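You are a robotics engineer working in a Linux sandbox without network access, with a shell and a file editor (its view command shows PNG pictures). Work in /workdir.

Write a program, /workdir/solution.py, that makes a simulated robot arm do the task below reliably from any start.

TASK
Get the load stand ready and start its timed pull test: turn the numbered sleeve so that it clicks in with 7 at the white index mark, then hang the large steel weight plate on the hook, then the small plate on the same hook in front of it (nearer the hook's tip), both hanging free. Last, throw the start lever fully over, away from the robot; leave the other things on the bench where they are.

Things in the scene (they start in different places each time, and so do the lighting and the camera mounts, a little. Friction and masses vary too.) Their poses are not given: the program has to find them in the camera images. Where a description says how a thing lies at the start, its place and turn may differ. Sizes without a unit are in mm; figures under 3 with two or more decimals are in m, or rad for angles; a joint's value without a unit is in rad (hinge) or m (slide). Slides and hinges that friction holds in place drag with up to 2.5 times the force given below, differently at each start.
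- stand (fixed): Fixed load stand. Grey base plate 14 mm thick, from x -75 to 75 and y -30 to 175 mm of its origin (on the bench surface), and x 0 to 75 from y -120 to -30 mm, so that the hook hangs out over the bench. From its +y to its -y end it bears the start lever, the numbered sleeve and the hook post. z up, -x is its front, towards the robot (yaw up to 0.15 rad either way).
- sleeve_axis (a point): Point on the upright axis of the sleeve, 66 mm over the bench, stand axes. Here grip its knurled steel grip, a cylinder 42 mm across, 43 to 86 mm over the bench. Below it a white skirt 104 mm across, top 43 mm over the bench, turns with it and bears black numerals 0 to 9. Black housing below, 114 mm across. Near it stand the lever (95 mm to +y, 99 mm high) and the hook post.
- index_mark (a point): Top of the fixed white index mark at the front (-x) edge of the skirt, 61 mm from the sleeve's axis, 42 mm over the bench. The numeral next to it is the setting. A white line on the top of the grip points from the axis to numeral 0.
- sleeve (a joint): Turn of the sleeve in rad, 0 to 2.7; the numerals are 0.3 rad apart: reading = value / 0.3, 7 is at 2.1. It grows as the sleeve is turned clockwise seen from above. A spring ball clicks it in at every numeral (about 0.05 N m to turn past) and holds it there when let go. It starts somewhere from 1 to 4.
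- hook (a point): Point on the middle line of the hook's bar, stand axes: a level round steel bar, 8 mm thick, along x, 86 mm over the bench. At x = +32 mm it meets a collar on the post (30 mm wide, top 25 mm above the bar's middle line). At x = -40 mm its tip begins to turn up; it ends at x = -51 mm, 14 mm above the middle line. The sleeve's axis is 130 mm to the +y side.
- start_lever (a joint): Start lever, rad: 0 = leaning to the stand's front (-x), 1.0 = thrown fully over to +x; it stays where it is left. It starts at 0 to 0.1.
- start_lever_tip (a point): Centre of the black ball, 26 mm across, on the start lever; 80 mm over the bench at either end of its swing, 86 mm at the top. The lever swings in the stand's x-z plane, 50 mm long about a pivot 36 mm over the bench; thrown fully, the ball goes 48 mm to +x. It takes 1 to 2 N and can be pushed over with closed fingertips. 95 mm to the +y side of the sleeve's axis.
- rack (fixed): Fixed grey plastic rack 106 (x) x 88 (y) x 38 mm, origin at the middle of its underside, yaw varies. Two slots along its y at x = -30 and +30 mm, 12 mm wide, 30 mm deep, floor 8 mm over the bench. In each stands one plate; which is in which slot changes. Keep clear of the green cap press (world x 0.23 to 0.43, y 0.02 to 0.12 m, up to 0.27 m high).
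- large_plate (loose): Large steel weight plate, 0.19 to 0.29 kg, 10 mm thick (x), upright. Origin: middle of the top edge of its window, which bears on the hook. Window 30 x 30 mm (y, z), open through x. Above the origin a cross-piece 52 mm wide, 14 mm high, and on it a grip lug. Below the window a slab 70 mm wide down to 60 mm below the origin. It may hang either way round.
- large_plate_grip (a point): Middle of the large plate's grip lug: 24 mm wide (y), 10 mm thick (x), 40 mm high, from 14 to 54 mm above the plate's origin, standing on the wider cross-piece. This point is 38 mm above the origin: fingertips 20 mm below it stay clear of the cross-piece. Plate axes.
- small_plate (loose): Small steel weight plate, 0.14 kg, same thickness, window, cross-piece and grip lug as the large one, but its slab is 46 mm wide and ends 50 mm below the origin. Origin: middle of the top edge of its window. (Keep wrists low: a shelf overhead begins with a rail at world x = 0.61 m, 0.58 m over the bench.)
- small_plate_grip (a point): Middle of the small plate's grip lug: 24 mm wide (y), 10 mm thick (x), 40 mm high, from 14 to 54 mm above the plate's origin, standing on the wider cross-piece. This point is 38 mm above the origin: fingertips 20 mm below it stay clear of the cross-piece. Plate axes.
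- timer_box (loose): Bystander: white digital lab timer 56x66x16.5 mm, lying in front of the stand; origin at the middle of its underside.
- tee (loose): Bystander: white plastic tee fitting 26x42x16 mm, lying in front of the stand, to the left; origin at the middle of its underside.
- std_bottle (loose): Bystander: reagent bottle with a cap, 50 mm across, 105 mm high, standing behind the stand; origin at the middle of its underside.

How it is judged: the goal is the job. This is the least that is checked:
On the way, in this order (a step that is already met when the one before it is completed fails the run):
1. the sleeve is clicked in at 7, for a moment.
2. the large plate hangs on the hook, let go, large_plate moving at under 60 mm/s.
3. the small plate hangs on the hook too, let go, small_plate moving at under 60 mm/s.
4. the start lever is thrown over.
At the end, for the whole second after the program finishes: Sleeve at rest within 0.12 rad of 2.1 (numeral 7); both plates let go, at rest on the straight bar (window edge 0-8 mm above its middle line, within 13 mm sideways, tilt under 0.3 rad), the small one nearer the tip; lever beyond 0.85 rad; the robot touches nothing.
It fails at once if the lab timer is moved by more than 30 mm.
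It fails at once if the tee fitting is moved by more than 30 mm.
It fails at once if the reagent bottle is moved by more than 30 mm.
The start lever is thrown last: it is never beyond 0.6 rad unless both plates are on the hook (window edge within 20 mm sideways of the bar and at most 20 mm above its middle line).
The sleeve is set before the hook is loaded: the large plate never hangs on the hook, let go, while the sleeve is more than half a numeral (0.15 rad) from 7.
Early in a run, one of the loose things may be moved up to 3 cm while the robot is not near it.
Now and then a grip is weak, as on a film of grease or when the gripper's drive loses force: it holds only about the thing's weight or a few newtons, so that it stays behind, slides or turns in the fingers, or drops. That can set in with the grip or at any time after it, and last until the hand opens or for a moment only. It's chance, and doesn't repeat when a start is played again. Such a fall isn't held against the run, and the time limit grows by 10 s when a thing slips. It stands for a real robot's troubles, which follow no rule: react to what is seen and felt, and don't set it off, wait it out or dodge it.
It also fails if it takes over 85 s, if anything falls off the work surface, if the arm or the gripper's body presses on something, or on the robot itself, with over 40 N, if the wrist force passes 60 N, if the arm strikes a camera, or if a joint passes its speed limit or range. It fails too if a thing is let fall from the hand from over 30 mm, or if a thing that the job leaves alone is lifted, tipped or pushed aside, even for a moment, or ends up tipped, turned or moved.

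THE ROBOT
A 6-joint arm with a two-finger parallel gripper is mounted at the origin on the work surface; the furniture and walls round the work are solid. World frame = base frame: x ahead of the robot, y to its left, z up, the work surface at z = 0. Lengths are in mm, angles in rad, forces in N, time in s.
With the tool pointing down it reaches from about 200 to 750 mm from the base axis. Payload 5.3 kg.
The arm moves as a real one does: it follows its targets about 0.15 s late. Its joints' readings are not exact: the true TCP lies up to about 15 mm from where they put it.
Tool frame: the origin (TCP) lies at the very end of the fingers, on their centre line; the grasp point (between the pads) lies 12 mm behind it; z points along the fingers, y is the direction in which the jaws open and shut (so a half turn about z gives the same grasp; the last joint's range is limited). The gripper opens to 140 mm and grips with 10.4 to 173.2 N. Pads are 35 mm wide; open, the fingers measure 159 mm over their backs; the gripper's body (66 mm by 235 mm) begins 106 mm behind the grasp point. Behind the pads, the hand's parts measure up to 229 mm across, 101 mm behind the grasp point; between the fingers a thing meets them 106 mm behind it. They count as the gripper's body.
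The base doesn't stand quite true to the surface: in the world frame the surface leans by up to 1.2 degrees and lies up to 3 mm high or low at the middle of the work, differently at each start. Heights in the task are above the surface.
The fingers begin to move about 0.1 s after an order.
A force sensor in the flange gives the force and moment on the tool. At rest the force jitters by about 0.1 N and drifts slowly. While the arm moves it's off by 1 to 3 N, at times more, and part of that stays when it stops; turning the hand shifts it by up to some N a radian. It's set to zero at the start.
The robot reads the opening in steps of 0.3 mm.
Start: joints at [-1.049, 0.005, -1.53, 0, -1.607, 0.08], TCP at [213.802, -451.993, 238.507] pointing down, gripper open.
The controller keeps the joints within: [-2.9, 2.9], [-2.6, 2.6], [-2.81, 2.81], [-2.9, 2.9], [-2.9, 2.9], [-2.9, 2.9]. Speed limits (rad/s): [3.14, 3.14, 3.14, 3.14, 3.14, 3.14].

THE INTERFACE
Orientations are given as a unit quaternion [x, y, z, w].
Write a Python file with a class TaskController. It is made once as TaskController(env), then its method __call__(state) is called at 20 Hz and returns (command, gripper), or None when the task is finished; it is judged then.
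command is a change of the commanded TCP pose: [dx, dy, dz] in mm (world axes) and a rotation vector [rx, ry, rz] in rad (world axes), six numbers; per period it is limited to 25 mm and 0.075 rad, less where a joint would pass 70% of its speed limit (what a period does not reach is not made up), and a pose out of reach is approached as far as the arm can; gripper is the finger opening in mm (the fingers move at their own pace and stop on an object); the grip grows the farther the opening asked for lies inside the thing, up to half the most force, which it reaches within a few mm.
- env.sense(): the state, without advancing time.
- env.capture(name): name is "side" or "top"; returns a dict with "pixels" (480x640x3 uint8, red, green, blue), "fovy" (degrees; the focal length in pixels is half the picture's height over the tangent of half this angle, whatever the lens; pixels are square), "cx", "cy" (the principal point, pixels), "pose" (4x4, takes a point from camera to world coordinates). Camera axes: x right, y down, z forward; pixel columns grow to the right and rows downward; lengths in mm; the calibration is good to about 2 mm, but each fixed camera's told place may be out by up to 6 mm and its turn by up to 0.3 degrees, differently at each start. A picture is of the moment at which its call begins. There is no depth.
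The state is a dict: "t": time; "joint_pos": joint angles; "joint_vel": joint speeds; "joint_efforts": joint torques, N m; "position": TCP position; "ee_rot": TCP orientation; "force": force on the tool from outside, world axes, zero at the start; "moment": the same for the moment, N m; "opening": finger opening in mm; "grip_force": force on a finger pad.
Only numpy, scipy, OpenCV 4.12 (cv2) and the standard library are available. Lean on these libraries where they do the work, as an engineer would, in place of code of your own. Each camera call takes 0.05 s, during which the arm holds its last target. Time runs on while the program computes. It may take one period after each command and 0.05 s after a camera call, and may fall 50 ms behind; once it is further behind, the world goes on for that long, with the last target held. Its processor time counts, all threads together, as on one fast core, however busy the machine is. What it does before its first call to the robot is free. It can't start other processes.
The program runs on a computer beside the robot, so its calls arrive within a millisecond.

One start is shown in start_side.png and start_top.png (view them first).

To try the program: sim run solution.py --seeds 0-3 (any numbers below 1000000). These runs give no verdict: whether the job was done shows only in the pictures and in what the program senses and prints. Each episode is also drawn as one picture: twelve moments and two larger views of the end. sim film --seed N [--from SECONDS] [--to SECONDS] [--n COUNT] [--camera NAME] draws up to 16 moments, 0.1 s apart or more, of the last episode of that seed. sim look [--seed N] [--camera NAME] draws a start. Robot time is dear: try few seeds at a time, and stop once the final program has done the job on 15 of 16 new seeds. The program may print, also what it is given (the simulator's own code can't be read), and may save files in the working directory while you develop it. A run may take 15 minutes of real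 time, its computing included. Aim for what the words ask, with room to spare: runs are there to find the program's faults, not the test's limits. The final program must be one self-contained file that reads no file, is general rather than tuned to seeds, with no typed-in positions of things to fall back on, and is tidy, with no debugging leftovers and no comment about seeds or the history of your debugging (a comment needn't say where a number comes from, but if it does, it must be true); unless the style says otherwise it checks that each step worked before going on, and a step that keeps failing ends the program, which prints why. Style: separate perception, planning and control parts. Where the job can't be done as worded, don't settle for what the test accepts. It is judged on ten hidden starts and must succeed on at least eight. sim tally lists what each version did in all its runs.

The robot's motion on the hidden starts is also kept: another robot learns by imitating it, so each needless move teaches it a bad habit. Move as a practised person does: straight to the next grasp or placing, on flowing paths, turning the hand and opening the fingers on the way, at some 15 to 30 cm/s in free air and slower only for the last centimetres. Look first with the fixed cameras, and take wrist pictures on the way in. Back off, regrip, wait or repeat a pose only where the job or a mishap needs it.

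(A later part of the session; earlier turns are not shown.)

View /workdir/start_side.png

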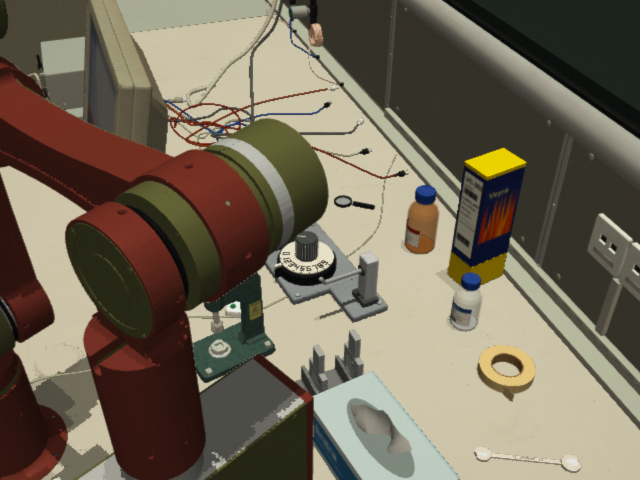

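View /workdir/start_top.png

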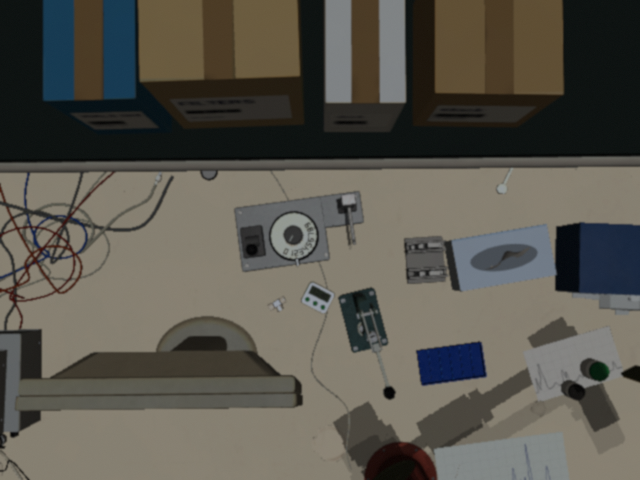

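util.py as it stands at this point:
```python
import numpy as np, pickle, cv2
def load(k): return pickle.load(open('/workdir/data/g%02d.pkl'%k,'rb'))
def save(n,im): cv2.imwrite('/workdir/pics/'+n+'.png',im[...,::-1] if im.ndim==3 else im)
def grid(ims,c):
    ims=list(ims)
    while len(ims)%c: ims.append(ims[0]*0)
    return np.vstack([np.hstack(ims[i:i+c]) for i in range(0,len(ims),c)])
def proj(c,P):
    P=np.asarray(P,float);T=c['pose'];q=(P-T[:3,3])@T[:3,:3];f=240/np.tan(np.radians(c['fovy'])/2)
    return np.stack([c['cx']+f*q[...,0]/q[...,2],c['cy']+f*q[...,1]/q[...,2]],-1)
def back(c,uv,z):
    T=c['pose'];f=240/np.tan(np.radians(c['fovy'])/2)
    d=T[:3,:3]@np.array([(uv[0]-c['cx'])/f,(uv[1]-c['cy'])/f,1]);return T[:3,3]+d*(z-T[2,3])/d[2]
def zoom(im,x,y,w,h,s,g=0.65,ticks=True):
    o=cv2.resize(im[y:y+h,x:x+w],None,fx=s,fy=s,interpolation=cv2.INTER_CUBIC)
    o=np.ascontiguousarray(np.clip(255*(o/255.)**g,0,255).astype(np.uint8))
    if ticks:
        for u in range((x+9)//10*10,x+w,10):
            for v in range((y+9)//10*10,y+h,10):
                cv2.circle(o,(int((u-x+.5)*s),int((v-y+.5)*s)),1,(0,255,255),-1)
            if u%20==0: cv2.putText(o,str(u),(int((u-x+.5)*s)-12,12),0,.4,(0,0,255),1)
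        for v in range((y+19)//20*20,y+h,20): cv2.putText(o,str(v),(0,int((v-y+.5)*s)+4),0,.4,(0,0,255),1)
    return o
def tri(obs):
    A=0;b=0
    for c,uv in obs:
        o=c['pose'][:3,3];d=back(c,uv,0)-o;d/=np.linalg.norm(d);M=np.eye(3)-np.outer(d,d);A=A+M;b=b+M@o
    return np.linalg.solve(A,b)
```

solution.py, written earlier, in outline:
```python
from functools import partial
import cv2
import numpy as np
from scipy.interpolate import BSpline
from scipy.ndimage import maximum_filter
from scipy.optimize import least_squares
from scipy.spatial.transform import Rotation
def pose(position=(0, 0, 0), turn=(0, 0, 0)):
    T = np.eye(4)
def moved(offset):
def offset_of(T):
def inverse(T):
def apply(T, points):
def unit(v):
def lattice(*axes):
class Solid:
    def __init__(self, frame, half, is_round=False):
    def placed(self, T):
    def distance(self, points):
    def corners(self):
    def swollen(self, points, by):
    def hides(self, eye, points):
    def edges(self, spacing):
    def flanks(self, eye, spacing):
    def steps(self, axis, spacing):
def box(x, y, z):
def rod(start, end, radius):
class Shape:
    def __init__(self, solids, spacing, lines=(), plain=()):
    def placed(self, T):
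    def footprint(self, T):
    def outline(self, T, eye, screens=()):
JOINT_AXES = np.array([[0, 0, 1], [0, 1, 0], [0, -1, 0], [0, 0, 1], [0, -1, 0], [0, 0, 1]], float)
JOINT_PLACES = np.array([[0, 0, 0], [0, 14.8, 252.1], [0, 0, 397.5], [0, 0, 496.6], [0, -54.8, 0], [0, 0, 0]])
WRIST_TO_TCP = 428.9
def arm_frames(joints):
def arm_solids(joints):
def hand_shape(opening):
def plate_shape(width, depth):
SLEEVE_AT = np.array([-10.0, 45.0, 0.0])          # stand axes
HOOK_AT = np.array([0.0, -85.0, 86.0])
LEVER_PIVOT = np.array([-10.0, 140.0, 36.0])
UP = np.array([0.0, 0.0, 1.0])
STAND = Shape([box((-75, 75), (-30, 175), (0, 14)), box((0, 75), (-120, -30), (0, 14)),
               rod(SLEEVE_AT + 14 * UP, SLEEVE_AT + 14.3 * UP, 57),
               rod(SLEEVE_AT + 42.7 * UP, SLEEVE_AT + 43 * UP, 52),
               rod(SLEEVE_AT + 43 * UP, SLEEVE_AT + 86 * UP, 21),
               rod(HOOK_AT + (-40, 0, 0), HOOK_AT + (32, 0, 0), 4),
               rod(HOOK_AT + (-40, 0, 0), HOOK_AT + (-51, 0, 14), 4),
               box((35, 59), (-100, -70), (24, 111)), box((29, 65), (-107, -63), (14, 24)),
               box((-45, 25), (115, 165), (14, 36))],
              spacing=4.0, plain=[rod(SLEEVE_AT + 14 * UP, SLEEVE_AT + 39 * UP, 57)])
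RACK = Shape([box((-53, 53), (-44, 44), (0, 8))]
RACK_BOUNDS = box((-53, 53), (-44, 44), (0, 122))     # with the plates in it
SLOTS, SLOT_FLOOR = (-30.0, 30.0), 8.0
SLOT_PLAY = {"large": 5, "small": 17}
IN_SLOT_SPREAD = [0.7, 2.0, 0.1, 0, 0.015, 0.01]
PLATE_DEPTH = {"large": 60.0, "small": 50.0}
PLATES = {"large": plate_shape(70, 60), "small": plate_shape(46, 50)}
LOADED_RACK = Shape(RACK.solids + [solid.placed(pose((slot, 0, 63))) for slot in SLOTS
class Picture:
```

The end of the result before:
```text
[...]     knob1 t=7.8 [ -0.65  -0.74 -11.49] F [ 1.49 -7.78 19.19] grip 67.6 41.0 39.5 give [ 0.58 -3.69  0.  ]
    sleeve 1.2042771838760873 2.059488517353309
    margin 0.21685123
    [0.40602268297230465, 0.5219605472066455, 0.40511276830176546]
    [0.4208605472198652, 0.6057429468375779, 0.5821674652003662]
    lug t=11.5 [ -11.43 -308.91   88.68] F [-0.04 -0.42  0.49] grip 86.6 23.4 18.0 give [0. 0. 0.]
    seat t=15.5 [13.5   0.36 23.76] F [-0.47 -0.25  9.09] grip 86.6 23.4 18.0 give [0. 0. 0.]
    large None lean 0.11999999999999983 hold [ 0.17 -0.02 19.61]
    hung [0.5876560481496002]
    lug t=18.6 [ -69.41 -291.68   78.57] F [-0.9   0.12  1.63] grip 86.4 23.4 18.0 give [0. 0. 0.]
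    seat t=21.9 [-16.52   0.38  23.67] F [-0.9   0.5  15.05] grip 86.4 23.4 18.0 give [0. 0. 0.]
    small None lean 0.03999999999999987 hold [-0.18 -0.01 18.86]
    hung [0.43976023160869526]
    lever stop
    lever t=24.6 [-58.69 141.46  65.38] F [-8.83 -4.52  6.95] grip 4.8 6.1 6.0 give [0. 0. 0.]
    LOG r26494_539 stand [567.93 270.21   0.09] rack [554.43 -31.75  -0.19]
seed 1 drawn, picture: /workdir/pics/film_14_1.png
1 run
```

View /workdir/pics/film_14_1.png

```bash
cd /workdir; cat > tl.py <<'E'
import sys
from util import *
from solution import *
np.set_printoptions(precision=1,suppress=True,linewidth=190,formatter={'float':lambda v:'%6.1f'%v})
L=pickle.load(open('data/%s.pkl'%sys.argv[1],'rb'))
sc=Scene();sc.x,sc.cov,sc.mounts=L['final'];S=inverse(sc.on_bench('stand'))
for a,b in zip(sys.argv[2::2],sys.argv[3::2]):
  for k in L['ticks']:
    if float(a)<=k['t']<=float(b): print('%.2f'%k['t'],'aim',apply(S,k['aim'][:3])-HOOK_AT,'true',apply(S,k['true'][:3,3])-HOOK_AT,'lag',k['sent'][:3,3]-k['position'],'F',k['F'],'Mz %.3f'%k['moment'][2],'g %.1f %.1f %.1f'%(k['cmd'],k['opening'],k['grip_force']),'cpu %.0f'%(k['cpu']*1e3))
  print()
E
python3 tl.py r26494_539 5.4 8.3 11 12 13.4 15.8 20 22.2 23.8 25.5
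```

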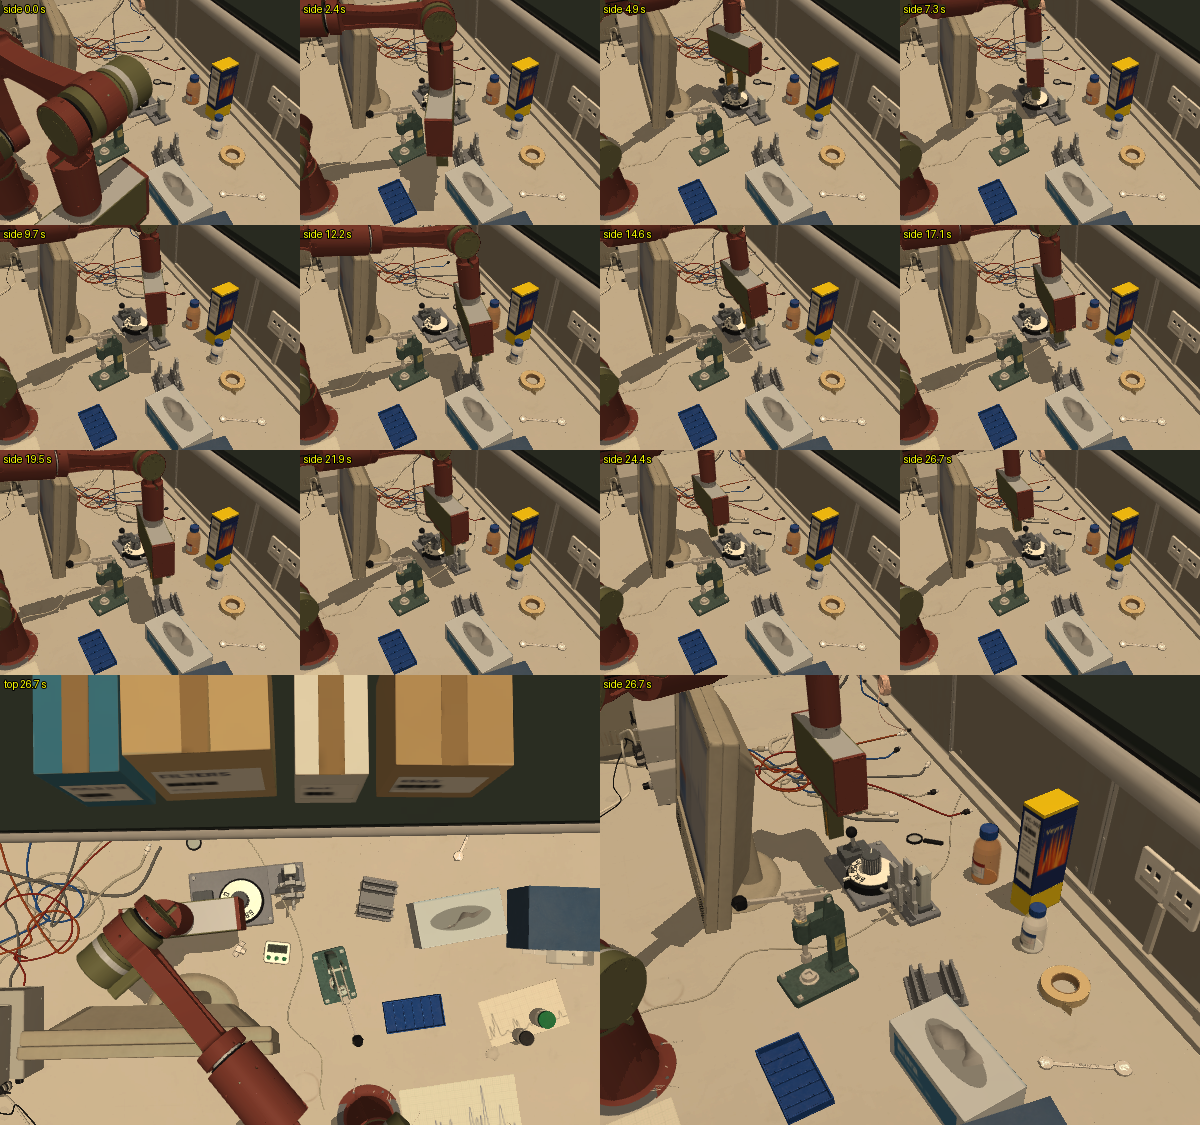

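```text
5.40 aim [ -10.5  130.0  -29.0] true [  -8.8  129.8  -21.1] lag [  -1.6   -0.1   -7.8] F [   0.0   -0.2   -0.0] Mz 0.148 g 46.0 64.1 0.0 cpu 1
5.45 aim [ -10.5  130.0  -29.0] true [  -9.2  129.6  -23.9] lag [  -1.1    0.1   -5.0] F [  -0.1   -0.1   -0.2] Mz 0.148 g 46.0 64.1 0.0 cpu 0
5.50 aim [ -10.5  130.0  -29.0] true [  -9.4  129.4  -25.8] lag [  -0.8    0.3   -3.1] F [  -0.0    0.0   -0.1] Mz 0.146 g 46.0 64.1 0.0 cpu 0
5.55 aim [ -10.5  130.0  -29.0] true [  -9.6  129.3  -26.9] lag [  -0.7    0.4   -2.0] F [   0.3    0.3    0.1] Mz 0.150 g 46.0 57.5 0.0 cpu 0
5.60 aim [ -10.5  130.0  -29.0] true [  -9.6  129.3  -27.4] lag [  -0.6    0.4   -1.4] F [  -0.7    0.6    0.2] Mz 0.164 g 45.5 50.2 0.0 cpu 0
5.65 aim [ -10.5  130.0  -29.0] true [  -9.7  129.4  -27.7] lag [  -0.5    0.3   -1.2] F [  -0.7    0.3   -0.0] Mz 0.154 g 45.0 47.4 0.0 cpu 0
5.70 aim [ -10.5  130.0  -29.0] true [  -9.9  129.5  -27.9] lag [  -0.4    0.2   -1.0] F [  -0.6    0.2    0.5] Mz 0.145 g 44.5 46.5 0.0 cpu 0
5.75 aim [ -10.5  130.0  -29.0] true [  -9.9  129.7  -28.0] lag [  -0.3    0.0   -0.9] F [  -0.4    0.5    0.7] Mz 0.147 g 44.0 45.9 0.0 cpu 0
5.80 aim [ -10.5  130.0  -29.0] true [ -10.0  129.7  -28.1] lag [  -0.2   -0.0   -0.8] F [  -0.4    0.0    0.7] Mz 0.144 g 43.5 45.3 0.0 cpu 0
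5.85 aim [ -10.5  130.0  -29.0] true [ -10.1  129.7  -28.1] lag [  -0.2   -0.0   -0.8] F [  -0.5    0.0    0.7] Mz 0.145 g 43.0 44.7 0.0 cpu 0
5.90 aim [ -10.5  130.0  -29.0] true [ -10.1  129.7  -28.2] lag [  -0.1    0.0   -0.7] F [  -0.6    0.2    0.8] Mz 0.149 g 42.5 44.4 0.0 cpu 0
5.95 aim [ -10.5  130.0  -29.0] true [ -10.1  129.7  -28.2] lag [  -0.1    0.0   -0.7] F [  -0.8    0.3    0.6] Mz 0.147 g 42.0 43.8 0.0 cpu 0
6.00 aim [ -10.5  130.0  -29.0] true [ -10.2  129.7  -28.3] lag [  -0.1    0.1   -0.6] F [  -1.2   -0.1    0.9] Mz 0.159 g 41.5 43.2 0.0 cpu 0
6.05 aim [ -10.5  130.0  -29.0] true [ -10.2  129.7  -28.3] lag [  -0.1    0.0   -0.6] F [  -0.6    0.2    0.8] Mz 0.142 g 41.0 42.9 0.0 cpu 1
6.10 aim [ -10.5  130.0  -29.0] true [ -10.2  129.7  -28.3] lag [  -0.0    0.1   -0.6] F [  -1.0    1.0    1.2] Mz 0.150 g 40.5 42.3 0.7 cpu 0
6.15 aim [ -10.5  130.0  -29.0] true [ -10.2  129.7  -28.3] lag [  -0.1    0.1   -0.6] F [  -1.1    1.0    1.2] Mz 0.149 g 40.0 42.0 10.0 cpu 0
6.20 aim [ -10.5  130.0  -29.0] true [ -10.2  129.7  -28.3] lag [  -0.0    0.0   -0.6] F [  -1.0    1.0    1.4] Mz 0.143 g 39.5 41.6 22.4 cpu 0
6.25 aim [ -10.5  130.0  -29.0] true [ -10.2  129.7  -28.3] lag [  -0.0    0.1   -0.6] F [  -1.0    0.8    1.3] Mz 0.147 g 39.5 41.3 36.0 cpu 0
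6.30 aim [ -10.5  130.0  -29.0] true [ -10.1  129.7  -28.3] lag [  -0.1    0.0   -0.6] F [  -0.8    0.5    1.1] Mz 0.153 g 39.5 41.3 50.8 cpu 1
6.35 aim [ -10.5  130.0  -29.0] true [ -10.2  129.7  -28.3] lag [  -0.0    0.0   -0.6] F [  -0.9    0.1    0.9] Mz 0.182 g 39.5 41.0 66.4 cpu 0
6.40 aim [ -10.5  130.0  -29.0] true [ -10.2  129.7  -28.3] lag [  -0.1    0.1   -0.6] F [  -0.9    0.7    1.6] Mz 0.207 g 39.5 41.0 67.4 cpu 0
6.45 aim [ -10.5  130.0  -29.0] true [ -10.2  129.7  -28.3] lag [  -0.0    0.1   -0.6] F [   0.1    0.6    0.9] Mz 0.302 g 39.5 41.0 67.5 cpu 1
6.50 aim [ -10.5  130.0  -29.0] true [ -10.2  129.7  -28.3] lag [  -0.1    0.1   -0.6] F [   0.8    0.0    0.6] Mz 0.465 g 39.5 41.0 67.4 cpu 1
6.55 aim [ -10.5  130.0  -29.0] true [ -10.1  129.8  -28.3] lag [  -0.1   -0.0   -0.6] F [   0.8    2.3    0.8] Mz 0.761 g 39.5 41.0 67.4 cpu 0
6.60 aim [ -10.5  130.0  -29.0] true [ -10.1  129.6  -28.3] lag [  -0.1    0.1   -0.6] F [   1.0   -1.2    0.5] Mz 0.180 g 39.5 41.0 67.7 cpu 0
6.65 aim [ -10.5  130.0  -29.0] true [ -10.2  129.6  -28.3] lag [  -0.0    0.1   -0.6] F [   1.0   -2.5    1.2] Mz 0.193 g 39.5 41.0 67.6 cpu 0
6.70 aim [ -10.5  130.0  -29.0] true [ -10.2  129.6  -28.3] lag [  -0.1    0.1   -0.6] F [  -0.5   -4.8    1.6] Mz 0.198 g 39.5 41.0 67.6 cpu 0
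6.75 aim [ -10.5  130.0  -29.0] true [ -10.1  129.6  -28.3] lag [  -0.1    0.1   -0.6] F [   1.4   -4.6    1.4] Mz 0.191 g 39.5 41.0 67.6 cpu 0
6.80 aim [ -10.5  130.0  -29.0] true [ -10.1  129.5  -28.3] lag [  -0.1    0.0   -0.6] F [   1.4   -4.9    0.1] Mz 0.182 g 39.5 41.0 67.7 cpu 1
6.85 aim [ -10.5  130.0  -29.0] true [ -10.2  129.5  -28.3] lag [  -0.0   -0.0   -0.6] F [   1.2   -4.9    0.3] Mz 0.444 g 39.5 41.0 67.5 cpu 0
6.90 aim [ -10.5  130.0  -29.0] true [ -10.2  129.5  -28.4] lag [  -0.0   -0.1   -0.5] F [   1.6   -4.9   -0.2] Mz 1.012 g 39.5 41.0 67.5 cpu 0
6.95 aim [ -10.5  130.0  -29.0] true [ -10.1  129.4  -28.4] lag [  -0.0   -0.1   -0.5] F [   1.2   -8.2    4.2] Mz 0.172 g 39.5 41.0 68.0 cpu 0
7.00 aim [ -10.5  130.0  -29.0] true [ -10.1  129.4  -28.4] lag [   0.0   -0.2   -0.5] F [   2.5   -9.3    3.8] Mz 0.199 g 39.5 41.0 67.6 cpu 0
7.05 aim [ -10.5  130.0  -29.0] true [ -10.2  129.4  -28.4] lag [   0.1   -0.4   -0.5] F [   2.9  -10.5    3.3] Mz 0.212 g 39.5 41.0 67.8 cpu 0
7.10 aim [ -10.5  130.0  -29.0] true [ -10.2  129.4  -28.4] lag [   0.1   -0.6   -0.5] F [   0.9  -11.1    4.9] Mz 0.202 g 39.5 41.0 67.8 cpu 0
7.15 aim [ -10.5  130.0  -29.0] true [ -10.2  129.4  -28.4] lag [   0.2   -0.7   -0.5] F [   1.2  -10.5    4.4] Mz 0.429 g 39.5 41.0 67.7 cpu 0
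7.20 aim [ -10.5  130.0  -29.0] true [ -10.2  129.4  -28.3] lag [   0.1   -1.0   -0.6] F [   0.3  -11.0    3.9] Mz 0.992 g 39.5 41.0 67.6 cpu 0
7.25 aim [ -10.5  130.0  -29.0] true [ -10.2  129.3  -28.4] lag [   0.2   -1.1   -0.5] F [   1.5  -13.9    7.9] Mz 0.130 g 39.5 41.0 68.1 cpu 1
7.30 aim [ -10.5  130.0  -29.0] true [ -10.2  129.2  -28.4] lag [   0.2   -1.3   -0.5] F [   2.0  -14.8    8.9] Mz 0.161 g 39.5 41.0 67.7 cpu 0
7.35 aim [ -10.5  130.0  -29.0] true [ -10.2  129.2  -28.4] lag [   0.3   -1.5   -0.5] F [   1.6  -15.3   11.2] Mz 0.139 g 39.5 41.0 67.8 cpu 0
7.40 aim [ -10.5  130.0  -29.0] true [ -10.2  129.2  -28.4] lag [   0.3   -1.7   -0.5] F [   2.6  -15.0   12.1] Mz 0.172 g 39.5 41.0 67.8 cpu 0
7.45 aim [ -10.5  130.0  -29.0] true [ -10.2  129.2  -28.4] lag [   0.4   -2.2   -0.5] F [   2.3  -14.4   13.5] Mz 0.168 g 39.5 41.0 67.8 cpu 0
7.50 aim [ -10.5  130.0  -29.0] true [ -10.3  129.2  -28.4] lag [   0.5   -2.5   -0.5] F [   2.7  -14.4   15.0] Mz 0.156 g 39.5 41.0 67.7 cpu 0
7.55 aim [ -10.5  130.0  -29.0] true [ -10.3  129.1  -28.5] lag [   0.5   -2.6   -0.4] F [   2.0  -12.9   15.8] Mz 0.145 g 39.5 41.0 67.6 cpu 0
7.60 aim [ -10.5  130.0  -29.0] true [ -10.3  129.1  -28.5] lag [   0.5   -2.7   -0.4] F [   1.6  -10.1   16.7] Mz 0.140 g 39.5 41.0 67.6 cpu 0
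7.65 aim [ -10.5  130.0  -29.0] true [ -10.3  129.1  -28.5] lag [   0.6   -2.9   -0.4] F [   1.6   -9.4   17.5] Mz 0.131 g 39.5 41.0 67.6 cpu 0
7.70 aim [ -10.5  130.0  -29.0] true [ -10.3  129.1  -28.5] lag [   0.6   -3.0   -0.4] F [   1.6   -8.4   18.2] Mz 0.125 g 39.5 41.0 67.6 cpu 0
7.75 aim [ -10.5  130.0  -29.0] true [ -10.3  129.1  -28.5] lag [   0.6   -3.0   -0.4] F [   1.5   -7.8   19.2] Mz 0.122 g 64.0 41.0 67.6 cpu 1
7.80 aim [ -10.5  130.0  -29.0] true [ -10.3  129.1  -28.5] lag [   0.6   -3.0   -0.4] F [   1.3   -6.8   19.7] Mz 0.118 g 64.0 41.0 67.6 cpu 0
7.85 aim [  -9.3  126.1  -28.0] true [  -9.6  129.2  -28.6] lag [   0.6   -3.0    0.6] F [   1.3   -6.5   19.6] Mz 0.120 g 64.0 41.0 67.6 cpu 179
8.14 aim [  -9.3  126.1  -25.7] true [ -11.1  127.9  -30.4] lag [   2.0   -1.6    4.7] F [   0.7    0.8    1.2] Mz 0.092 g 64.0 63.8 0.0 cpu 0
8.19 aim [  -9.3  126.1  -21.7] true [ -10.9  127.5  -30.4] lag [   1.7   -1.2    8.7] F [   0.5    1.1    0.6] Mz 0.086 g 64.0 63.8 0.0 cpu 0
8.24 aim [  -9.3  126.1  -16.1] true [ -10.7  127.1  -30.4] lag [   1.5   -0.8   14.3] F [  -0.1    1.0    0.4] Mz 0.096 g 64.0 63.8 0.0 cpu 0
8.29 aim [  -9.3  126.1   -9.6] true [ -10.6  126.7  -30.4] lag [   1.3   -0.5   20.8] F [  -0.4    0.6    1.0] Mz 0.077 g 64.0 64.1 0.0 cpu 0

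11.04 aim [ -11.8 -223.7    2.0] true [ -11.6 -223.9    9.8] lag [  -0.1    0.2   -7.7] F [  -0.9    0.3   -0.0] Mz 0.108 g 44.0 44.1 0.0 cpu 0
11.09 aim [ -11.8 -223.7    2.0] true [ -11.7 -224.0    7.0] lag [  -0.0    0.2   -5.0] F [  -0.5    0.1   -0.1] Mz 0.108 g 27.0 44.1 0.0 cpu 0
11.14 aim [ -11.8 -223.7    2.0] true [ -11.8 -224.0    5.1] lag [   0.0    0.2   -3.1] F [   0.1    0.1   -0.4] Mz 0.099 g 27.0 44.1 0.0 cpu 0
11.19 aim [ -11.8 -223.7    2.0] true [ -11.8 -224.0    3.9] lag [   0.1    0.2   -1.8] F [  -0.1    0.2    0.6] Mz 0.102 g 27.0 44.1 0.0 cpu 1
11.24 aim [ -11.8 -223.7    2.0] true [ -11.7 -224.0    3.3] lag [   0.0    0.2   -1.2] F [  -0.3   -0.2   -0.1] Mz 0.086 g 18.0 37.4 0.0 cpu 0
11.29 aim [ -11.8 -223.7    2.0] true [ -11.7 -224.1    2.9] lag [  -0.1    0.3   -0.9] F [   0.1   -0.7    0.2] Mz 0.091 g 18.0 30.7 0.0 cpu 0
11.34 aim [ -11.8 -223.7    2.0] true [ -11.6 -224.0    2.8] lag [  -0.1    0.2   -0.8] F [  -0.1   -0.3    0.2] Mz 0.092 g 18.0 28.3 0.0 cpu 0
11.39 aim [ -11.8 -223.7    2.0] true [ -11.6 -224.0    2.7] lag [  -0.1    0.3   -0.7] F [   1.0    1.3   -1.8] Mz 0.117 g 18.0 23.4 86.8 cpu 0
11.44 aim [ -11.8 -223.7    2.0] true [ -11.6 -224.0    2.6] lag [  -0.1    0.3   -0.6] F [   0.1   -0.6    0.5] Mz 0.090 g 18.0 23.4 86.6 cpu 1
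11.49 aim [ -11.8 -223.7    2.0] true [ -11.5 -224.1    2.7] lag [  -0.2    0.3   -0.6] F [   0.2   -0.5    0.4] Mz 0.104 g 18.0 23.4 86.6 cpu 0
11.54 aim [ -11.8 -223.7    3.2] true [ -11.5 -224.0    2.7] lag [  -0.2    0.3    0.5] F [  -0.0   -0.3    0.3] Mz 0.097 g 18.0 23.4 86.6 cpu 34
11.59 aim [ -11.8 -223.7    5.3] true [ -11.6 -224.1    2.6] lag [  -0.2    0.3    2.6] F [   0.0   -0.4    0.2] Mz 0.099 g 18.0 23.4 86.6 cpu 0
11.64 aim [ -11.8 -223.7    9.2] true [ -11.5 -224.1    2.7] lag [  -0.3    0.3    6.6] F [   0.2   -0.1    0.1] Mz 0.093 g 18.0 23.4 86.6 cpu 1
11.69 aim [ -11.8 -223.7   13.8] true [ -11.6 -224.1    2.7] lag [  -0.3    0.3   11.2] F [  -0.0   -0.1    0.1] Mz 0.094 g 18.0 23.4 86.6 cpu 0
11.74 aim [ -11.8 -223.7   18.7] true [ -11.6 -224.1    2.7] lag [  -0.3    0.3   16.0] F [   0.1   -0.1    0.1] Mz 0.094 g 18.0 23.4 86.6 cpu 1
11.79 aim [ -11.8 -223.7   24.0] true [ -12.4 -224.0    3.0] lag [   0.5    0.3   21.0] F [   0.1   -0.0   -2.8] Mz 0.087 g 18.0 23.4 86.6 cpu 0
11.84 aim [ -11.8 -223.7   29.6] true [ -13.2 -224.0    4.9] lag [   1.3    0.4   24.8] F [   2.3   -1.1   -3.3] Mz 0.100 g 18.0 23.4 86.6 cpu 0
11.89 aim [ -11.8 -223.7   35.5] true [ -13.3 -224.0    8.4] lag [   1.4    0.4   27.1] F [   2.4    0.7   -3.2] Mz 0.134 g 18.0 23.4 86.6 cpu 0
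11.94 aim [ -11.9 -223.7   40.1] true [ -13.3 -224.1   13.5] lag [   1.4    0.5   26.7] F [   1.3   -0.5   -1.6] Mz 0.125 g 18.0 23.4 86.6 cpu 0
11.99 aim [ -12.2 -222.5   44.2] true [ -13.3 -224.1   19.6] lag [   0.9    1.6   24.6] F [   0.4   -0.3   -0.9] Mz 0.140 g 18.0 23.4 86.6 cpu 0

13.44 aim [ -69.1   -0.3   41.8] true [ -74.8  -15.5   54.3] lag [   4.5   15.2  -12.7] F [  -0.9    0.2   -1.0] Mz 0.156 g 18.0 23.4 86.6 cpu 0
13.49 aim [ -66.5   -0.1   41.7] true [ -74.3  -11.1   50.3] lag [   7.0   11.4   -8.8] F [  -1.3   -0.1    0.1] Mz 0.134 g 18.0 23.4 86.6 cpu 0
13.54 aim [ -62.9   -0.1   41.6] true [ -74.1   -7.8   45.9] lag [  10.7    8.4   -4.4] F [  -0.3    1.0   -0.6] Mz 0.146 g 18.0 23.4 86.6 cpu 0
13.59 aim [ -59.6   -0.1   41.6] true [ -73.7   -5.5   42.3] lag [  13.7    6.5   -0.8] F [  -1.9   -0.8   -3.0] Mz 0.132 g 18.0 23.4 86.6 cpu 0
13.64 aim [ -56.6   -0.0   41.6] true [ -71.5   -3.9   40.7] lag [  14.7    5.0    0.9] F [  -1.0   -0.1   -2.4] Mz 0.135 g 18.0 23.4 86.6 cpu 0
13.69 aim [ -53.7   -0.0   41.6] true [ -68.2   -2.7   40.3] lag [  14.3    3.8    1.3] F [  -0.2   -0.7   -1.8] Mz 0.120 g 18.0 23.4 86.6 cpu 0
13.74 aim [ -50.9   -0.0   41.6] true [ -64.6   -1.4   40.5] lag [  13.6    2.4    1.2] F [   0.2   -0.7   -0.5] Mz 0.125 g 18.0 23.4 86.6 cpu 0
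13.79 aim [ -48.2   -0.0   41.6] true [ -61.2   -0.2   40.8] lag [  13.0    1.2    0.8] F [   0.3   -0.3   -1.5] Mz 0.131 g 18.0 23.4 86.6 cpu 0
13.84 aim [ -45.4   -0.0   41.5] true [ -57.9    0.8   41.2] lag [  12.6    0.2    0.4] F [  -0.6    0.2   -1.8] Mz 0.134 g 18.0 23.4 86.6 cpu 1
13.89 aim [ -42.7   -0.0   41.3] true [ -54.7    1.2   41.5] lag [  12.2   -0.2   -0.1] F [  -1.0   -0.6   -1.4] Mz 0.126 g 18.0 23.4 86.6 cpu 0
13.94 aim [ -39.8   -0.0   40.9] true [ -51.6    1.2   41.7] lag [  11.8   -0.2   -0.7] F [  -0.6    0.0   -1.0] Mz 0.128 g 18.0 23.4 86.6 cpu 0
13.99 aim [ -37.0   -0.1   40.3] true [ -48.5    1.0   41.8] lag [  11.6   -0.1   -1.4] F [   0.4   -0.5   -0.5] Mz 0.129 g 18.0 23.4 86.6 cpu 0
14.04 aim [ -34.1   -0.1   39.3] true [ -45.5    0.7   41.8] lag [  11.4    0.2   -2.3] F [  -0.3   -0.5   -0.0] Mz 0.131 g 18.0 23.4 86.6 cpu 0
14.09 aim [ -31.0   -0.1   38.4] true [ -42.5    0.3   41.6] lag [  11.6    0.6   -3.1] F [  -0.3    0.4   -0.3] Mz 0.142 g 18.0 23.4 86.6 cpu 0
14.14 aim [ -27.8   -0.1   37.7] true [ -39.7   -0.1   41.2] lag [  11.9    1.1   -3.4] F [  -0.9   -0.1   -0.2] Mz 0.131 g 18.0 23.4 86.6 cpu 1
14.19 aim [ -24.5   -0.1   37.1] true [ -36.5   -0.4   40.6] lag [  11.9    1.4   -3.4] F [   0.8   -0.4    0.4] Mz 0.138 g 18.0 23.4 86.6 cpu 0
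14.24 aim [ -21.3   -0.1   36.5] true [ -33.3   -0.6   39.9] lag [  11.8    1.6   -3.3] F [  -0.5   -0.1    0.1] Mz 0.138 g 18.0 23.4 86.6 cpu 0
14.29 aim [ -18.2   -0.1   36.0] true [ -30.1   -0.9   39.3] lag [  11.8    1.9   -3.2] F [  -1.3    0.3   -0.2] Mz 0.121 g 18.0 23.4 86.6 cpu 0
14.34 aim [ -15.0   -0.1   35.5] true [ -26.9   -1.1   38.6] lag [  11.7    2.1   -3.0] F [  -1.3   -0.6   -0.3] Mz 0.112 g 18.0 23.4 86.6 cpu 1
14.39 aim [ -12.0   -0.1   35.0] true [ -23.6   -1.3   38.0] lag [  11.5    2.3   -2.9] F [  -1.0   -0.7   -0.5] Mz 0.121 g 18.0 23.4 86.6 cpu 0
14.44 aim [  -9.0   -0.1   34.6] true [ -20.4   -1.4   37.5] lag [  11.3    2.4   -2.8] F [  -1.2    0.3   -1.9] Mz 0.129 g 18.0 23.4 86.6 cpu 0
14.49 aim [  -6.1   -0.1   34.1] true [ -17.3   -1.6   36.9] lag [  11.0    2.5   -2.7] F [  -0.7    0.5   -0.9] Mz 0.126 g 18.0 23.4 86.6 cpu 0
14.54 aim [  -3.2   -0.1   33.7] true [ -14.1   -1.7   36.4] lag [  10.7    2.6   -2.7] F [  -0.3    0.6   -0.7] Mz 0.141 g 18.0 23.4 86.6 cpu 0
14.59 aim [  -0.5   -0.1   33.2] true [ -11.0   -1.8   36.0] lag [  10.4    2.6   -2.7] F [  -0.3    0.7   -1.1] Mz 0.138 g 18.0 23.4 86.6 cpu 0
14.64 aim [   2.2   -0.1   32.6] true [  -8.1   -1.6   35.5] lag [  10.1    2.5   -2.7] F [  -0.6    0.1    0.3] Mz 0.133 g 18.0 23.4 86.6 cpu 0
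14.69 aim [   4.7   -0.1   32.1] true [  -5.4   -1.2   35.0] lag [   9.9    2.0   -2.8] F [  -0.2   -0.4   -0.7] Mz 0.132 g 18.0 23.4 86.6 cpu 0
14.74 aim [   7.1   -0.1   31.4] true [  -2.7   -0.9   34.4] lag [   9.7    1.7   -2.9] F [  -0.4   -0.6   -0.5] Mz 0.131 g 18.0 23.4 86.6 cpu 0
14.79 aim [   9.3   -0.1   30.7] true [   0.0   -0.8   33.9] lag [   9.2    1.5   -3.1] F [   0.1   -0.7   -0.7] Mz 0.125 g 18.0 23.4 86.6 cpu 0
14.84 aim [  11.0   -0.1   29.6] true [   2.6   -0.7   33.3] lag [   8.3    1.3   -3.6] F [  -0.3    0.6   -0.4] Mz 0.144 g 18.0 23.4 86.6 cpu 0
14.89 aim [  11.2   -0.1   28.2] true [   5.1   -0.7   32.7] lag [   6.1    1.1   -4.4] F [  -0.4   -0.2   -0.7] Mz 0.128 g 18.0 23.4 86.6 cpu 1
14.94 aim [  11.2   -0.1   26.7] true [   7.3   -0.6   31.9] lag [   3.9    0.8   -5.1] F [  -0.8   -0.3   -0.6] Mz 0.129 g 18.0 23.4 86.6 cpu 0
14.99 aim [  11.2   -0.1   25.4] true [   9.0   -0.6   31.0] lag [   2.2    0.7   -5.5] F [   0.4   -0.7   -0.2] Mz 0.116 g 18.0 23.4 86.6 cpu 0
15.04 aim [  11.2   -0.1   24.2] true [  10.1   -0.5   29.8] lag [   1.1    0.5   -5.5] F [  -0.2   -0.5   -0.7] Mz 0.124 g 18.0 23.4 86.6 cpu 0
15.09 aim [  11.2   -0.1   23.2] true [  10.7   -0.5   28.5] lag [   0.5    0.4   -5.3] F [  -0.5   -1.2   -0.5] Mz 0.113 g 18.0 23.4 86.6 cpu 0
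15.14 aim [  11.2   -0.1   22.2] true [  11.4   -0.3   27.7] lag [  -0.2    0.2   -5.4] F [  -0.6   -1.1   -0.3] Mz 0.119 g 18.0 23.4 86.6 cpu 0
15.19 aim [  11.2   -0.1   21.4] true [  12.3   -0.1   27.2] lag [  -1.0   -0.1   -5.8] F [  -0.5   -0.6   -1.2] Mz 0.126 g 18.0 23.4 86.6 cpu 0
15.24 aim [  11.2   -0.1   20.8] true [  13.1    0.2   26.9] lag [  -1.9   -0.5   -6.0] F [  -0.2    0.0   -1.5] Mz 0.131 g 18.0 23.4 86.6 cpu 1
15.29 aim [  11.2   -0.1   20.6] true [  13.9    0.4   26.7] lag [  -2.6   -0.7   -6.0] F [  -0.8    0.1   -1.3] Mz 0.138 g 18.0 23.4 86.6 cpu 0
15.34 aim [  11.2   -0.1   20.6] true [  14.4    0.6   26.3] lag [  -3.1   -1.0   -5.7] F [   0.3   -0.4   -0.8] Mz 0.127 g 18.0 23.4 86.6 cpu 0
15.39 aim [  11.2   -0.1   20.6] true [  14.3    0.6   25.5] lag [  -3.0   -0.9   -4.8] F [   0.1   -0.4   -0.5] Mz 0.128 g 18.0 23.4 86.6 cpu 0
15.44 aim [  11.2   -0.1   20.6] true [  13.7    0.4   24.4] lag [  -2.4   -0.7   -3.8] F [   0.3   -0.4   -0.0] Mz 0.136 g 18.0 23.4 86.6 cpu 0
15.49 aim [  11.2   -0.1   20.6] true [  13.5    0.3   23.8] lag [  -2.2   -0.6   -3.2] F [   0.0   -0.3    5.2] Mz 0.129 g 18.0 23.4 86.6 cpu 0
15.54 aim [  11.2   -0.1   20.6] true [  13.5    0.3   23.8] lag [  -2.2   -0.6   -3.1] F [  -0.5   -0.3    9.1] Mz 0.139 g 44.0 23.4 86.6 cpu 0
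15.59 aim [  11.2   -0.1   20.6] true [  13.5    0.3   23.7] lag [  -2.2   -0.6   -3.0] F [  -0.8   -0.4   10.6] Mz 0.139 g 44.0 23.4 86.6 cpu 0
15.64 aim [  11.2   -0.1   20.6] true [  13.5    0.3   23.7] lag [  -2.2   -0.6   -3.0] F [  -1.1   -0.4   10.9] Mz 0.135 g 44.0 23.4 86.6 cpu 0
15.69 aim [  11.2   -0.1   20.6] true [  13.1    0.2   23.2] lag [  -1.9   -0.5   -2.5] F [  -0.6   -0.3    1.3] Mz 0.126 g 44.0 29.8 0.0 cpu 0
15.74 aim [  11.2   -0.1   21.8] true [  12.7    0.0   22.7] lag [  -1.5   -0.3   -0.9] F [  -0.6    0.5    1.5] Mz 0.145 g 44.0 38.9 0.0 cpu 40

20.04 aim [ -78.7  -26.9   42.4] true [ -78.1  -69.4   50.2] lag [  -4.3   41.8   -8.0] F [  -0.7    0.9    0.0] Mz 0.119 g 18.0 23.4 86.4 cpu 0
20.09 aim [ -77.0  -16.4   41.9] true [ -79.4  -59.9   49.4] lag [  -1.4   43.1   -7.7] F [  -0.3    0.4   -1.3] Mz 0.120 g 18.0 23.4 86.4 cpu 12
20.19 aim [ -74.6   -7.6   41.5] true [ -79.9  -42.0   48.2] lag [   2.3   34.4   -6.9] F [  -0.4    0.8    1.1] Mz 0.124 g 18.0 23.4 86.4 cpu 0
20.24 aim [ -71.3   -1.6   41.2] true [ -79.4  -34.4   47.7] lag [   5.2   33.0   -6.6] F [  -0.0    0.0    0.1] Mz 0.113 g 18.0 23.4 86.4 cpu 36
20.34 aim [ -69.0   -0.2   41.1] true [ -77.5  -20.2   45.8] lag [   6.8   20.2   -4.9] F [   0.1    0.8   -0.1] Mz 0.138 g 18.0 23.4 86.4 cpu 0
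20.39 aim [ -66.0   -0.1   41.0] true [ -76.2  -14.7   44.8] lag [   9.0   15.1   -3.9] F [   0.3    0.4   -0.1] Mz 0.128 g 18.0 23.4 86.4 cpu 0
20.44 aim [ -62.5   -0.1   41.0] true [ -73.8  -10.2   44.0] lag [  10.6   10.8   -3.1] F [   1.0    1.5   -1.0] Mz 0.124 g 18.0 23.4 86.4 cpu 0
20.49 aim [ -59.3   -0.1   40.9] true [ -71.0   -6.9   43.4] lag [  11.2    7.7   -2.5] F [  -0.2    0.8   -0.8] Mz 0.118 g 18.0 23.4 86.4 cpu 0
20.54 aim [ -56.3   -0.1   40.9] true [ -68.1   -5.0   42.9] lag [  11.4    5.8   -2.0] F [   0.7    0.7    0.9] Mz 0.128 g 18.0 23.4 86.4 cpu 0
20.59 aim [ -53.5   -0.1   40.9] true [ -65.0   -3.9   42.5] lag [  11.2    4.7   -1.6] F [   0.2   -1.5    0.1] Mz 0.118 g 18.0 23.4 86.4 cpu 0
20.64 aim [ -50.7   -0.1   40.9] true [ -61.8   -2.9   42.2] lag [  10.9    3.7   -1.3] F [  -0.4   -0.4    0.1] Mz 0.119 g 18.0 23.4 86.4 cpu 0
20.69 aim [ -48.0   -0.1   40.8] true [ -58.8   -1.8   42.0] lag [  10.7    2.6   -1.1] F [  -0.5   -0.7    0.7] Mz 0.116 g 18.0 23.4 86.4 cpu 0
20.74 aim [ -45.2   -0.1   40.7] true [ -55.9   -0.6   41.9] lag [  10.7    1.4   -1.1] F [  -0.4   -0.2   -0.2] Mz 0.128 g 18.0 23.4 86.4 cpu 0
20.79 aim [ -42.4   -0.1   40.5] true [ -53.1    0.7   41.7] lag [  10.8    0.2   -1.1] F [  -0.2    0.7    0.4] Mz 0.128 g 18.0 23.4 86.4 cpu 0
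20.84 aim [ -39.6   -0.1   40.1] true [ -50.2    1.3   41.6] lag [  10.7   -0.5   -1.4] F [   0.1    0.0   -0.5] Mz 0.123 g 18.0 23.4 86.4 cpu 1
20.89 aim [ -36.7   -0.1   39.4] true [ -47.2    1.4   41.5] lag [  10.6   -0.6   -2.0] F [  -0.4   -1.1   -0.6] Mz 0.119 g 18.0 23.4 86.4 cpu 0
20.94 aim [ -33.8   -0.1   38.3] true [ -44.2    1.3   41.3] lag [  10.5   -0.5   -2.9] F [  -0.1    0.6   -0.2] Mz 0.139 g 18.0 23.4 86.4 cpu 0
20.99 aim [ -30.8   -0.1   37.0] true [ -41.3    1.1   41.0] lag [  10.5   -0.3   -3.9] F [   0.6    0.3   -0.4] Mz 0.136 g 18.0 23.4 86.4 cpu 0
21.04 aim [ -27.9   -0.1   35.5] true [ -38.4    0.9   40.4] lag [  10.6    0.0   -4.8] F [  -0.5   -0.3    0.4] Mz 0.116 g 18.0 23.4 86.4 cpu 1
21.09 aim [ -25.1   -0.1   34.1] true [ -35.8    0.6   39.6] lag [  10.7    0.3   -5.4] F [   0.4   -0.5    0.1] Mz 0.125 g 18.0 23.4 86.4 cpu 0
21.14 aim [ -22.6   -0.1   32.6] true [ -33.3    0.2   38.5] lag [  10.7    0.7   -5.8] F [   0.2    0.1   -1.2] Mz 0.126 g 18.0 23.4 86.4 cpu 0
21.19 aim [ -20.6   -0.1   31.0] true [ -31.0   -0.2   37.3] lag [  10.4    1.0   -6.2] F [   0.8    0.4   -0.5] Mz 0.132 g 18.0 23.4 86.4 cpu 0
21.24 aim [ -19.3   -0.1   29.1] true [ -28.7   -0.5   35.9] lag [   9.4    1.3   -6.7] F [  -0.8   -0.1   -0.2] Mz 0.134 g 18.0 23.4 86.4 cpu 0
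21.29 aim [ -19.2   -0.1   27.3] true [ -26.0   -0.6   34.3] lag [   6.7    1.1   -7.0] F [   0.8    1.0   -0.0] Mz 0.134 g 18.0 23.4 86.4 cpu 0
21.34 aim [ -19.2   -0.1   25.8] true [ -23.5   -0.6   32.8] lag [   4.2    0.9   -6.9] F [   0.6    0.2    0.1] Mz 0.116 g 18.0 23.4 86.4 cpu 0
21.39 aim [ -19.2   -0.1   24.5] true [ -21.7   -0.6   31.1] lag [   2.5    0.8   -6.5] F [   0.3    0.2    0.3] Mz 0.137 g 18.0 23.4 86.4 cpu 0
21.44 aim [ -19.2   -0.1   23.3] true [ -20.7   -0.6   29.4] lag [   1.5    0.7   -6.0] F [   0.1   -0.4   -0.7] Mz 0.131 g 18.0 23.4 86.4 cpu 0
21.49 aim [ -19.2   -0.1   22.3] true [ -19.7   -0.5   28.2] lag [   0.5    0.5   -5.8] F [  -0.3    0.4   -0.4] Mz 0.135 g 18.0 23.4 86.4 cpu 1
21.54 aim [ -19.2   -0.1   21.4] true [ -18.6   -0.3   27.5] lag [  -0.6    0.1   -6.0] F [   0.6    0.5   -0.1] Mz 0.135 g 18.0 23.4 86.4 cpu 0
21.59 aim [ -19.2   -0.1   20.5] true [ -17.6    0.0   27.0] lag [  -1.5   -0.3   -6.4] F [   0.8   -0.1    0.0] Mz 0.137 g 18.0 23.4 86.4 cpu 0
21.64 aim [ -19.2   -0.1   20.0] true [ -16.7    0.3   26.6] lag [  -2.4   -0.6   -6.6] F [   0.2    0.1    0.2] Mz 0.130 g 18.0 23.4 86.4 cpu 0
21.69 aim [ -19.2   -0.1   19.9] true [ -16.1    0.5   26.2] lag [  -3.1   -0.9   -6.3] F [   0.4    0.4    1.0] Mz 0.120 g 18.0 23.4 86.4 cpu 0
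21.74 aim [ -19.2   -0.1   19.9] true [ -16.2    0.5   25.2] lag [  -2.9   -0.8   -5.3] F [   0.1    0.1    0.2] Mz 0.134 g 18.0 23.4 86.4 cpu 0
21.79 aim [ -19.2   -0.1   19.9] true [ -16.6    0.3   24.0] lag [  -2.5   -0.6   -4.1] F [   0.9    0.8    1.9] Mz 0.138 g 18.0 23.4 86.4 cpu 0
21.84 aim [ -19.2   -0.1   19.9] true [ -16.6    0.3   23.8] lag [  -2.5   -0.7   -3.9] F [  -0.0    1.2   12.9] Mz 0.140 g 18.0 23.4 86.4 cpu 0
21.89 aim [ -19.2   -0.1   19.9] true [ -16.5    0.3   23.7] lag [  -2.6   -0.7   -3.8] F [  -0.6    0.7   14.3] Mz 0.139 g 18.0 23.4 86.4 cpu 0
21.94 aim [ -19.2   -0.1   19.9] true [ -16.5    0.3   23.7] lag [  -2.6   -0.7   -3.8] F [  -0.9    0.5   15.1] Mz 0.136 g 44.0 23.4 86.4 cpu 0
21.99 aim [ -19.2   -0.1   19.9] true [ -16.5    0.3   23.6] lag [  -2.6   -0.7   -3.7] F [  -1.1    0.6   15.4] Mz 0.137 g 44.0 23.4 86.4 cpu 0
22.04 aim [ -19.2   -0.1   19.9] true [ -16.5    0.3   23.6] lag [  -2.6   -0.7   -3.8] F [  -1.0    0.7   15.4] Mz 0.133 g 44.0 23.4 86.4 cpu 0
22.09 aim [ -19.2   -0.1   19.9] true [ -16.8    0.3   23.0] lag [  -2.3   -0.6   -3.1] F [   0.7    0.8    1.9] Mz 0.135 g 44.0 29.8 0.0 cpu 0
22.14 aim [ -19.2   -0.1   21.0] true [ -17.3    0.1   22.4] lag [  -1.8   -0.3   -1.3] F [   0.4    0.6    0.7] Mz 0.135 g 44.0 38.9 0.0 cpu 48

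23.89 aim [ -81.3  221.1   11.6] true [ -76.4  193.6   34.0] lag [  -6.9   26.6  -22.8] F [   0.4    1.0   -0.2] Mz 0.133 g 6.0 6.1 0.0 cpu 0
23.94 aim [ -81.8  223.9    6.0] true [ -77.5  200.9   29.0] lag [  -5.9   22.2  -23.3] F [   0.4    0.8    0.1] Mz 0.129 g 6.0 6.1 0.0 cpu 0
23.99 aim [ -82.0  224.9    0.4] true [ -78.5  207.7   23.3] lag [  -4.6   16.5  -23.2] F [   0.4    2.0    0.1] Mz 0.127 g 6.0 6.1 0.0 cpu 0
24.04 aim [ -81.8  225.0   -5.8] true [ -79.5  213.4   17.4] lag [  -3.0   11.0  -23.5] F [  -0.4    0.1   -1.0] Mz 0.112 g 6.0 6.1 0.0 cpu 0
24.09 aim [ -81.0  225.0  -11.6] true [ -79.6  218.2   12.3] lag [  -1.6    6.3  -24.1] F [  -1.3    0.2   -0.6] Mz 0.122 g 6.0 6.1 0.0 cpu 0
24.14 aim [ -79.3  225.0  -16.3] true [ -78.6  222.1    8.0] lag [  -0.6    2.5  -24.5] F [  -0.4    0.9    1.5] Mz 0.125 g 6.0 6.1 0.0 cpu 0
24.19 aim [ -77.0  225.0  -18.9] true [ -77.8  224.3    3.0] lag [   1.1    0.5  -22.1] F [   0.6   -0.3    0.9] Mz 0.138 g 6.0 6.1 0.0 cpu 0
24.24 aim [ -74.1  225.0  -20.0] true [ -77.5  225.0   -2.7] lag [   3.7    0.0  -17.3] F [   0.3   -1.1    0.0] Mz 0.127 g 6.0 6.1 0.0 cpu 0
24.29 aim [ -70.1  225.0  -20.0] true [ -77.0  225.3   -8.0] lag [   7.2    0.0  -12.0] F [   0.6   -1.0   -1.1] Mz 0.139 g 6.0 6.1 0.0 cpu 0
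24.34 aim [ -65.8  225.0  -20.0] true [ -76.3  225.9  -12.3] lag [  10.8   -0.1   -7.8] F [   0.8   -1.9   -0.5] Mz 0.124 g 6.0 6.1 0.0 cpu 0
24.39 aim [ -61.8  225.0  -20.0] true [ -76.1  225.9  -16.3] lag [  14.5    0.2   -3.7] F [  -0.3   -0.3   -0.9] Mz 0.125 g 6.0 6.1 0.0 cpu 0
24.44 aim [ -57.9  225.0  -20.0] true [ -75.3  225.0  -19.8] lag [  17.5    1.4   -0.2] F [  -1.5   -1.6   -2.1] Mz 0.131 g 6.0 6.1 0.0 cpu 0
24.49 aim [ -54.1  225.0  -20.0] true [ -72.2  225.0  -21.4] lag [  18.3    1.5    1.5] F [   0.1   -0.7   -2.2] Mz 0.133 g 6.0 6.1 0.0 cpu 1
24.54 aim [ -50.4  225.0  -20.0] true [ -67.7  225.4  -21.6] lag [  17.4    1.1    1.7] F [   0.1   -1.9   -2.3] Mz 0.121 g 6.0 6.1 0.0 cpu 1
24.59 aim [ -46.8  225.0  -20.0] true [ -62.7  226.0  -21.2] lag [  16.0    0.3    1.3] F [  -5.5   -2.3    3.9] Mz 0.069 g 6.0 6.1 4.1 cpu 0
24.64 aim [ -46.0  225.0  -19.8] true [ -58.7  226.4  -20.6] lag [  12.8   -0.3    0.9] F [  -8.8   -4.5    6.9] Mz 0.067 g 6.0 6.1 4.8 cpu 0
24.69 aim [ -43.9  225.0  -18.9] true [ -54.4  226.8  -20.2] lag [  10.7   -0.9    1.5] F [  -6.2   -2.6    5.1] Mz 0.086 g 6.0 6.1 3.6 cpu 0
24.74 aim [ -42.6  225.0  -16.9] true [ -50.8  227.1  -20.1] lag [   8.5   -1.3    3.4] F [  -4.4   -2.6    3.1] Mz 0.083 g 6.0 6.1 2.9 cpu 0
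24.79 aim [ -42.7  225.0  -13.7] true [ -48.1  227.1  -19.8] lag [   5.5   -1.7    6.3] F [  -4.5   -2.5    3.0] Mz 0.095 g 6.0 6.1 2.6 cpu 0
24.84 aim [ -44.7  225.0   -9.3] true [ -46.0  227.1  -19.3] lag [   1.5   -1.9   10.1] F [  -3.4   -2.0    0.1] Mz 0.104 g 6.0 6.1 1.8 cpu 1
24.89 aim [ -48.1  225.0   -4.2] true [ -44.7  226.8  -18.1] lag [  -3.3   -2.1   14.0] F [  -0.9   -1.4   -4.0] Mz 0.111 g 6.0 6.1 1.2 cpu 1
24.94 aim [ -51.3  225.0   -0.2] true [ -44.6  226.4  -16.1] lag [  -6.6   -1.9   15.9] F [  -0.2   -1.3   -1.9] Mz 0.127 g 6.0 6.1 0.6 cpu 0
24.99 aim [ -53.5  225.0    2.4] true [ -45.2  225.9  -14.4] lag [  -8.2   -1.6   16.9] F [   2.2    0.3   -2.0] Mz 0.122 g 6.0 6.1 0.0 cpu 0
25.04 aim [ -54.5  225.0    3.4] true [ -47.0  224.7  -12.6] lag [  -7.6   -0.3   16.0] F [   0.2   -1.1   -3.1] Mz 0.127 g 6.0 6.1 0.0 cpu 0
25.09 aim [ -55.0  225.0    4.0] true [ -48.4  223.7   -9.1] lag [  -6.7    0.8   13.2] F [   1.7   -1.3   -1.1] Mz 0.149 g 6.0 6.1 0.0 cpu 0
25.14 aim [ -55.0  225.0    4.0] true [ -49.5  223.5   -5.2] lag [  -5.7    1.1    9.2] F [   1.1   -1.3   -0.2] Mz 0.128 g 6.0 6.1 0.0 cpu 0
25.19 aim [ -55.0  225.0    4.0] true [ -50.4  223.8   -1.7] lag [  -4.9    0.9    5.6] F [   0.4   -1.3   -0.3] Mz 0.134 g 6.0 6.1 0.0 cpu 0
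25.24 aim [ -55.0  225.0    4.0] true [ -51.1  224.3    1.0] lag [  -4.2    0.5    2.9] F [   0.1   -1.2   -0.3] Mz 0.136 g 6.0 6.1 0.0 cpu 0
25.29 aim [ -55.0  225.0    4.0] true [ -51.5  224.7    2.9] lag [  -3.7    0.1    1.0] F [   0.9   -0.9   -0.3] Mz 0.127 g 6.0 6.1 0.0 cpu 1
25.34 aim [ -55.0  225.0    4.0] true [ -51.9  225.2    4.3] lag [  -3.3   -0.3   -0.3] F [   0.2   -0.9   -1.1] Mz 0.137 g 6.0 6.1 0.0 cpu 25
```

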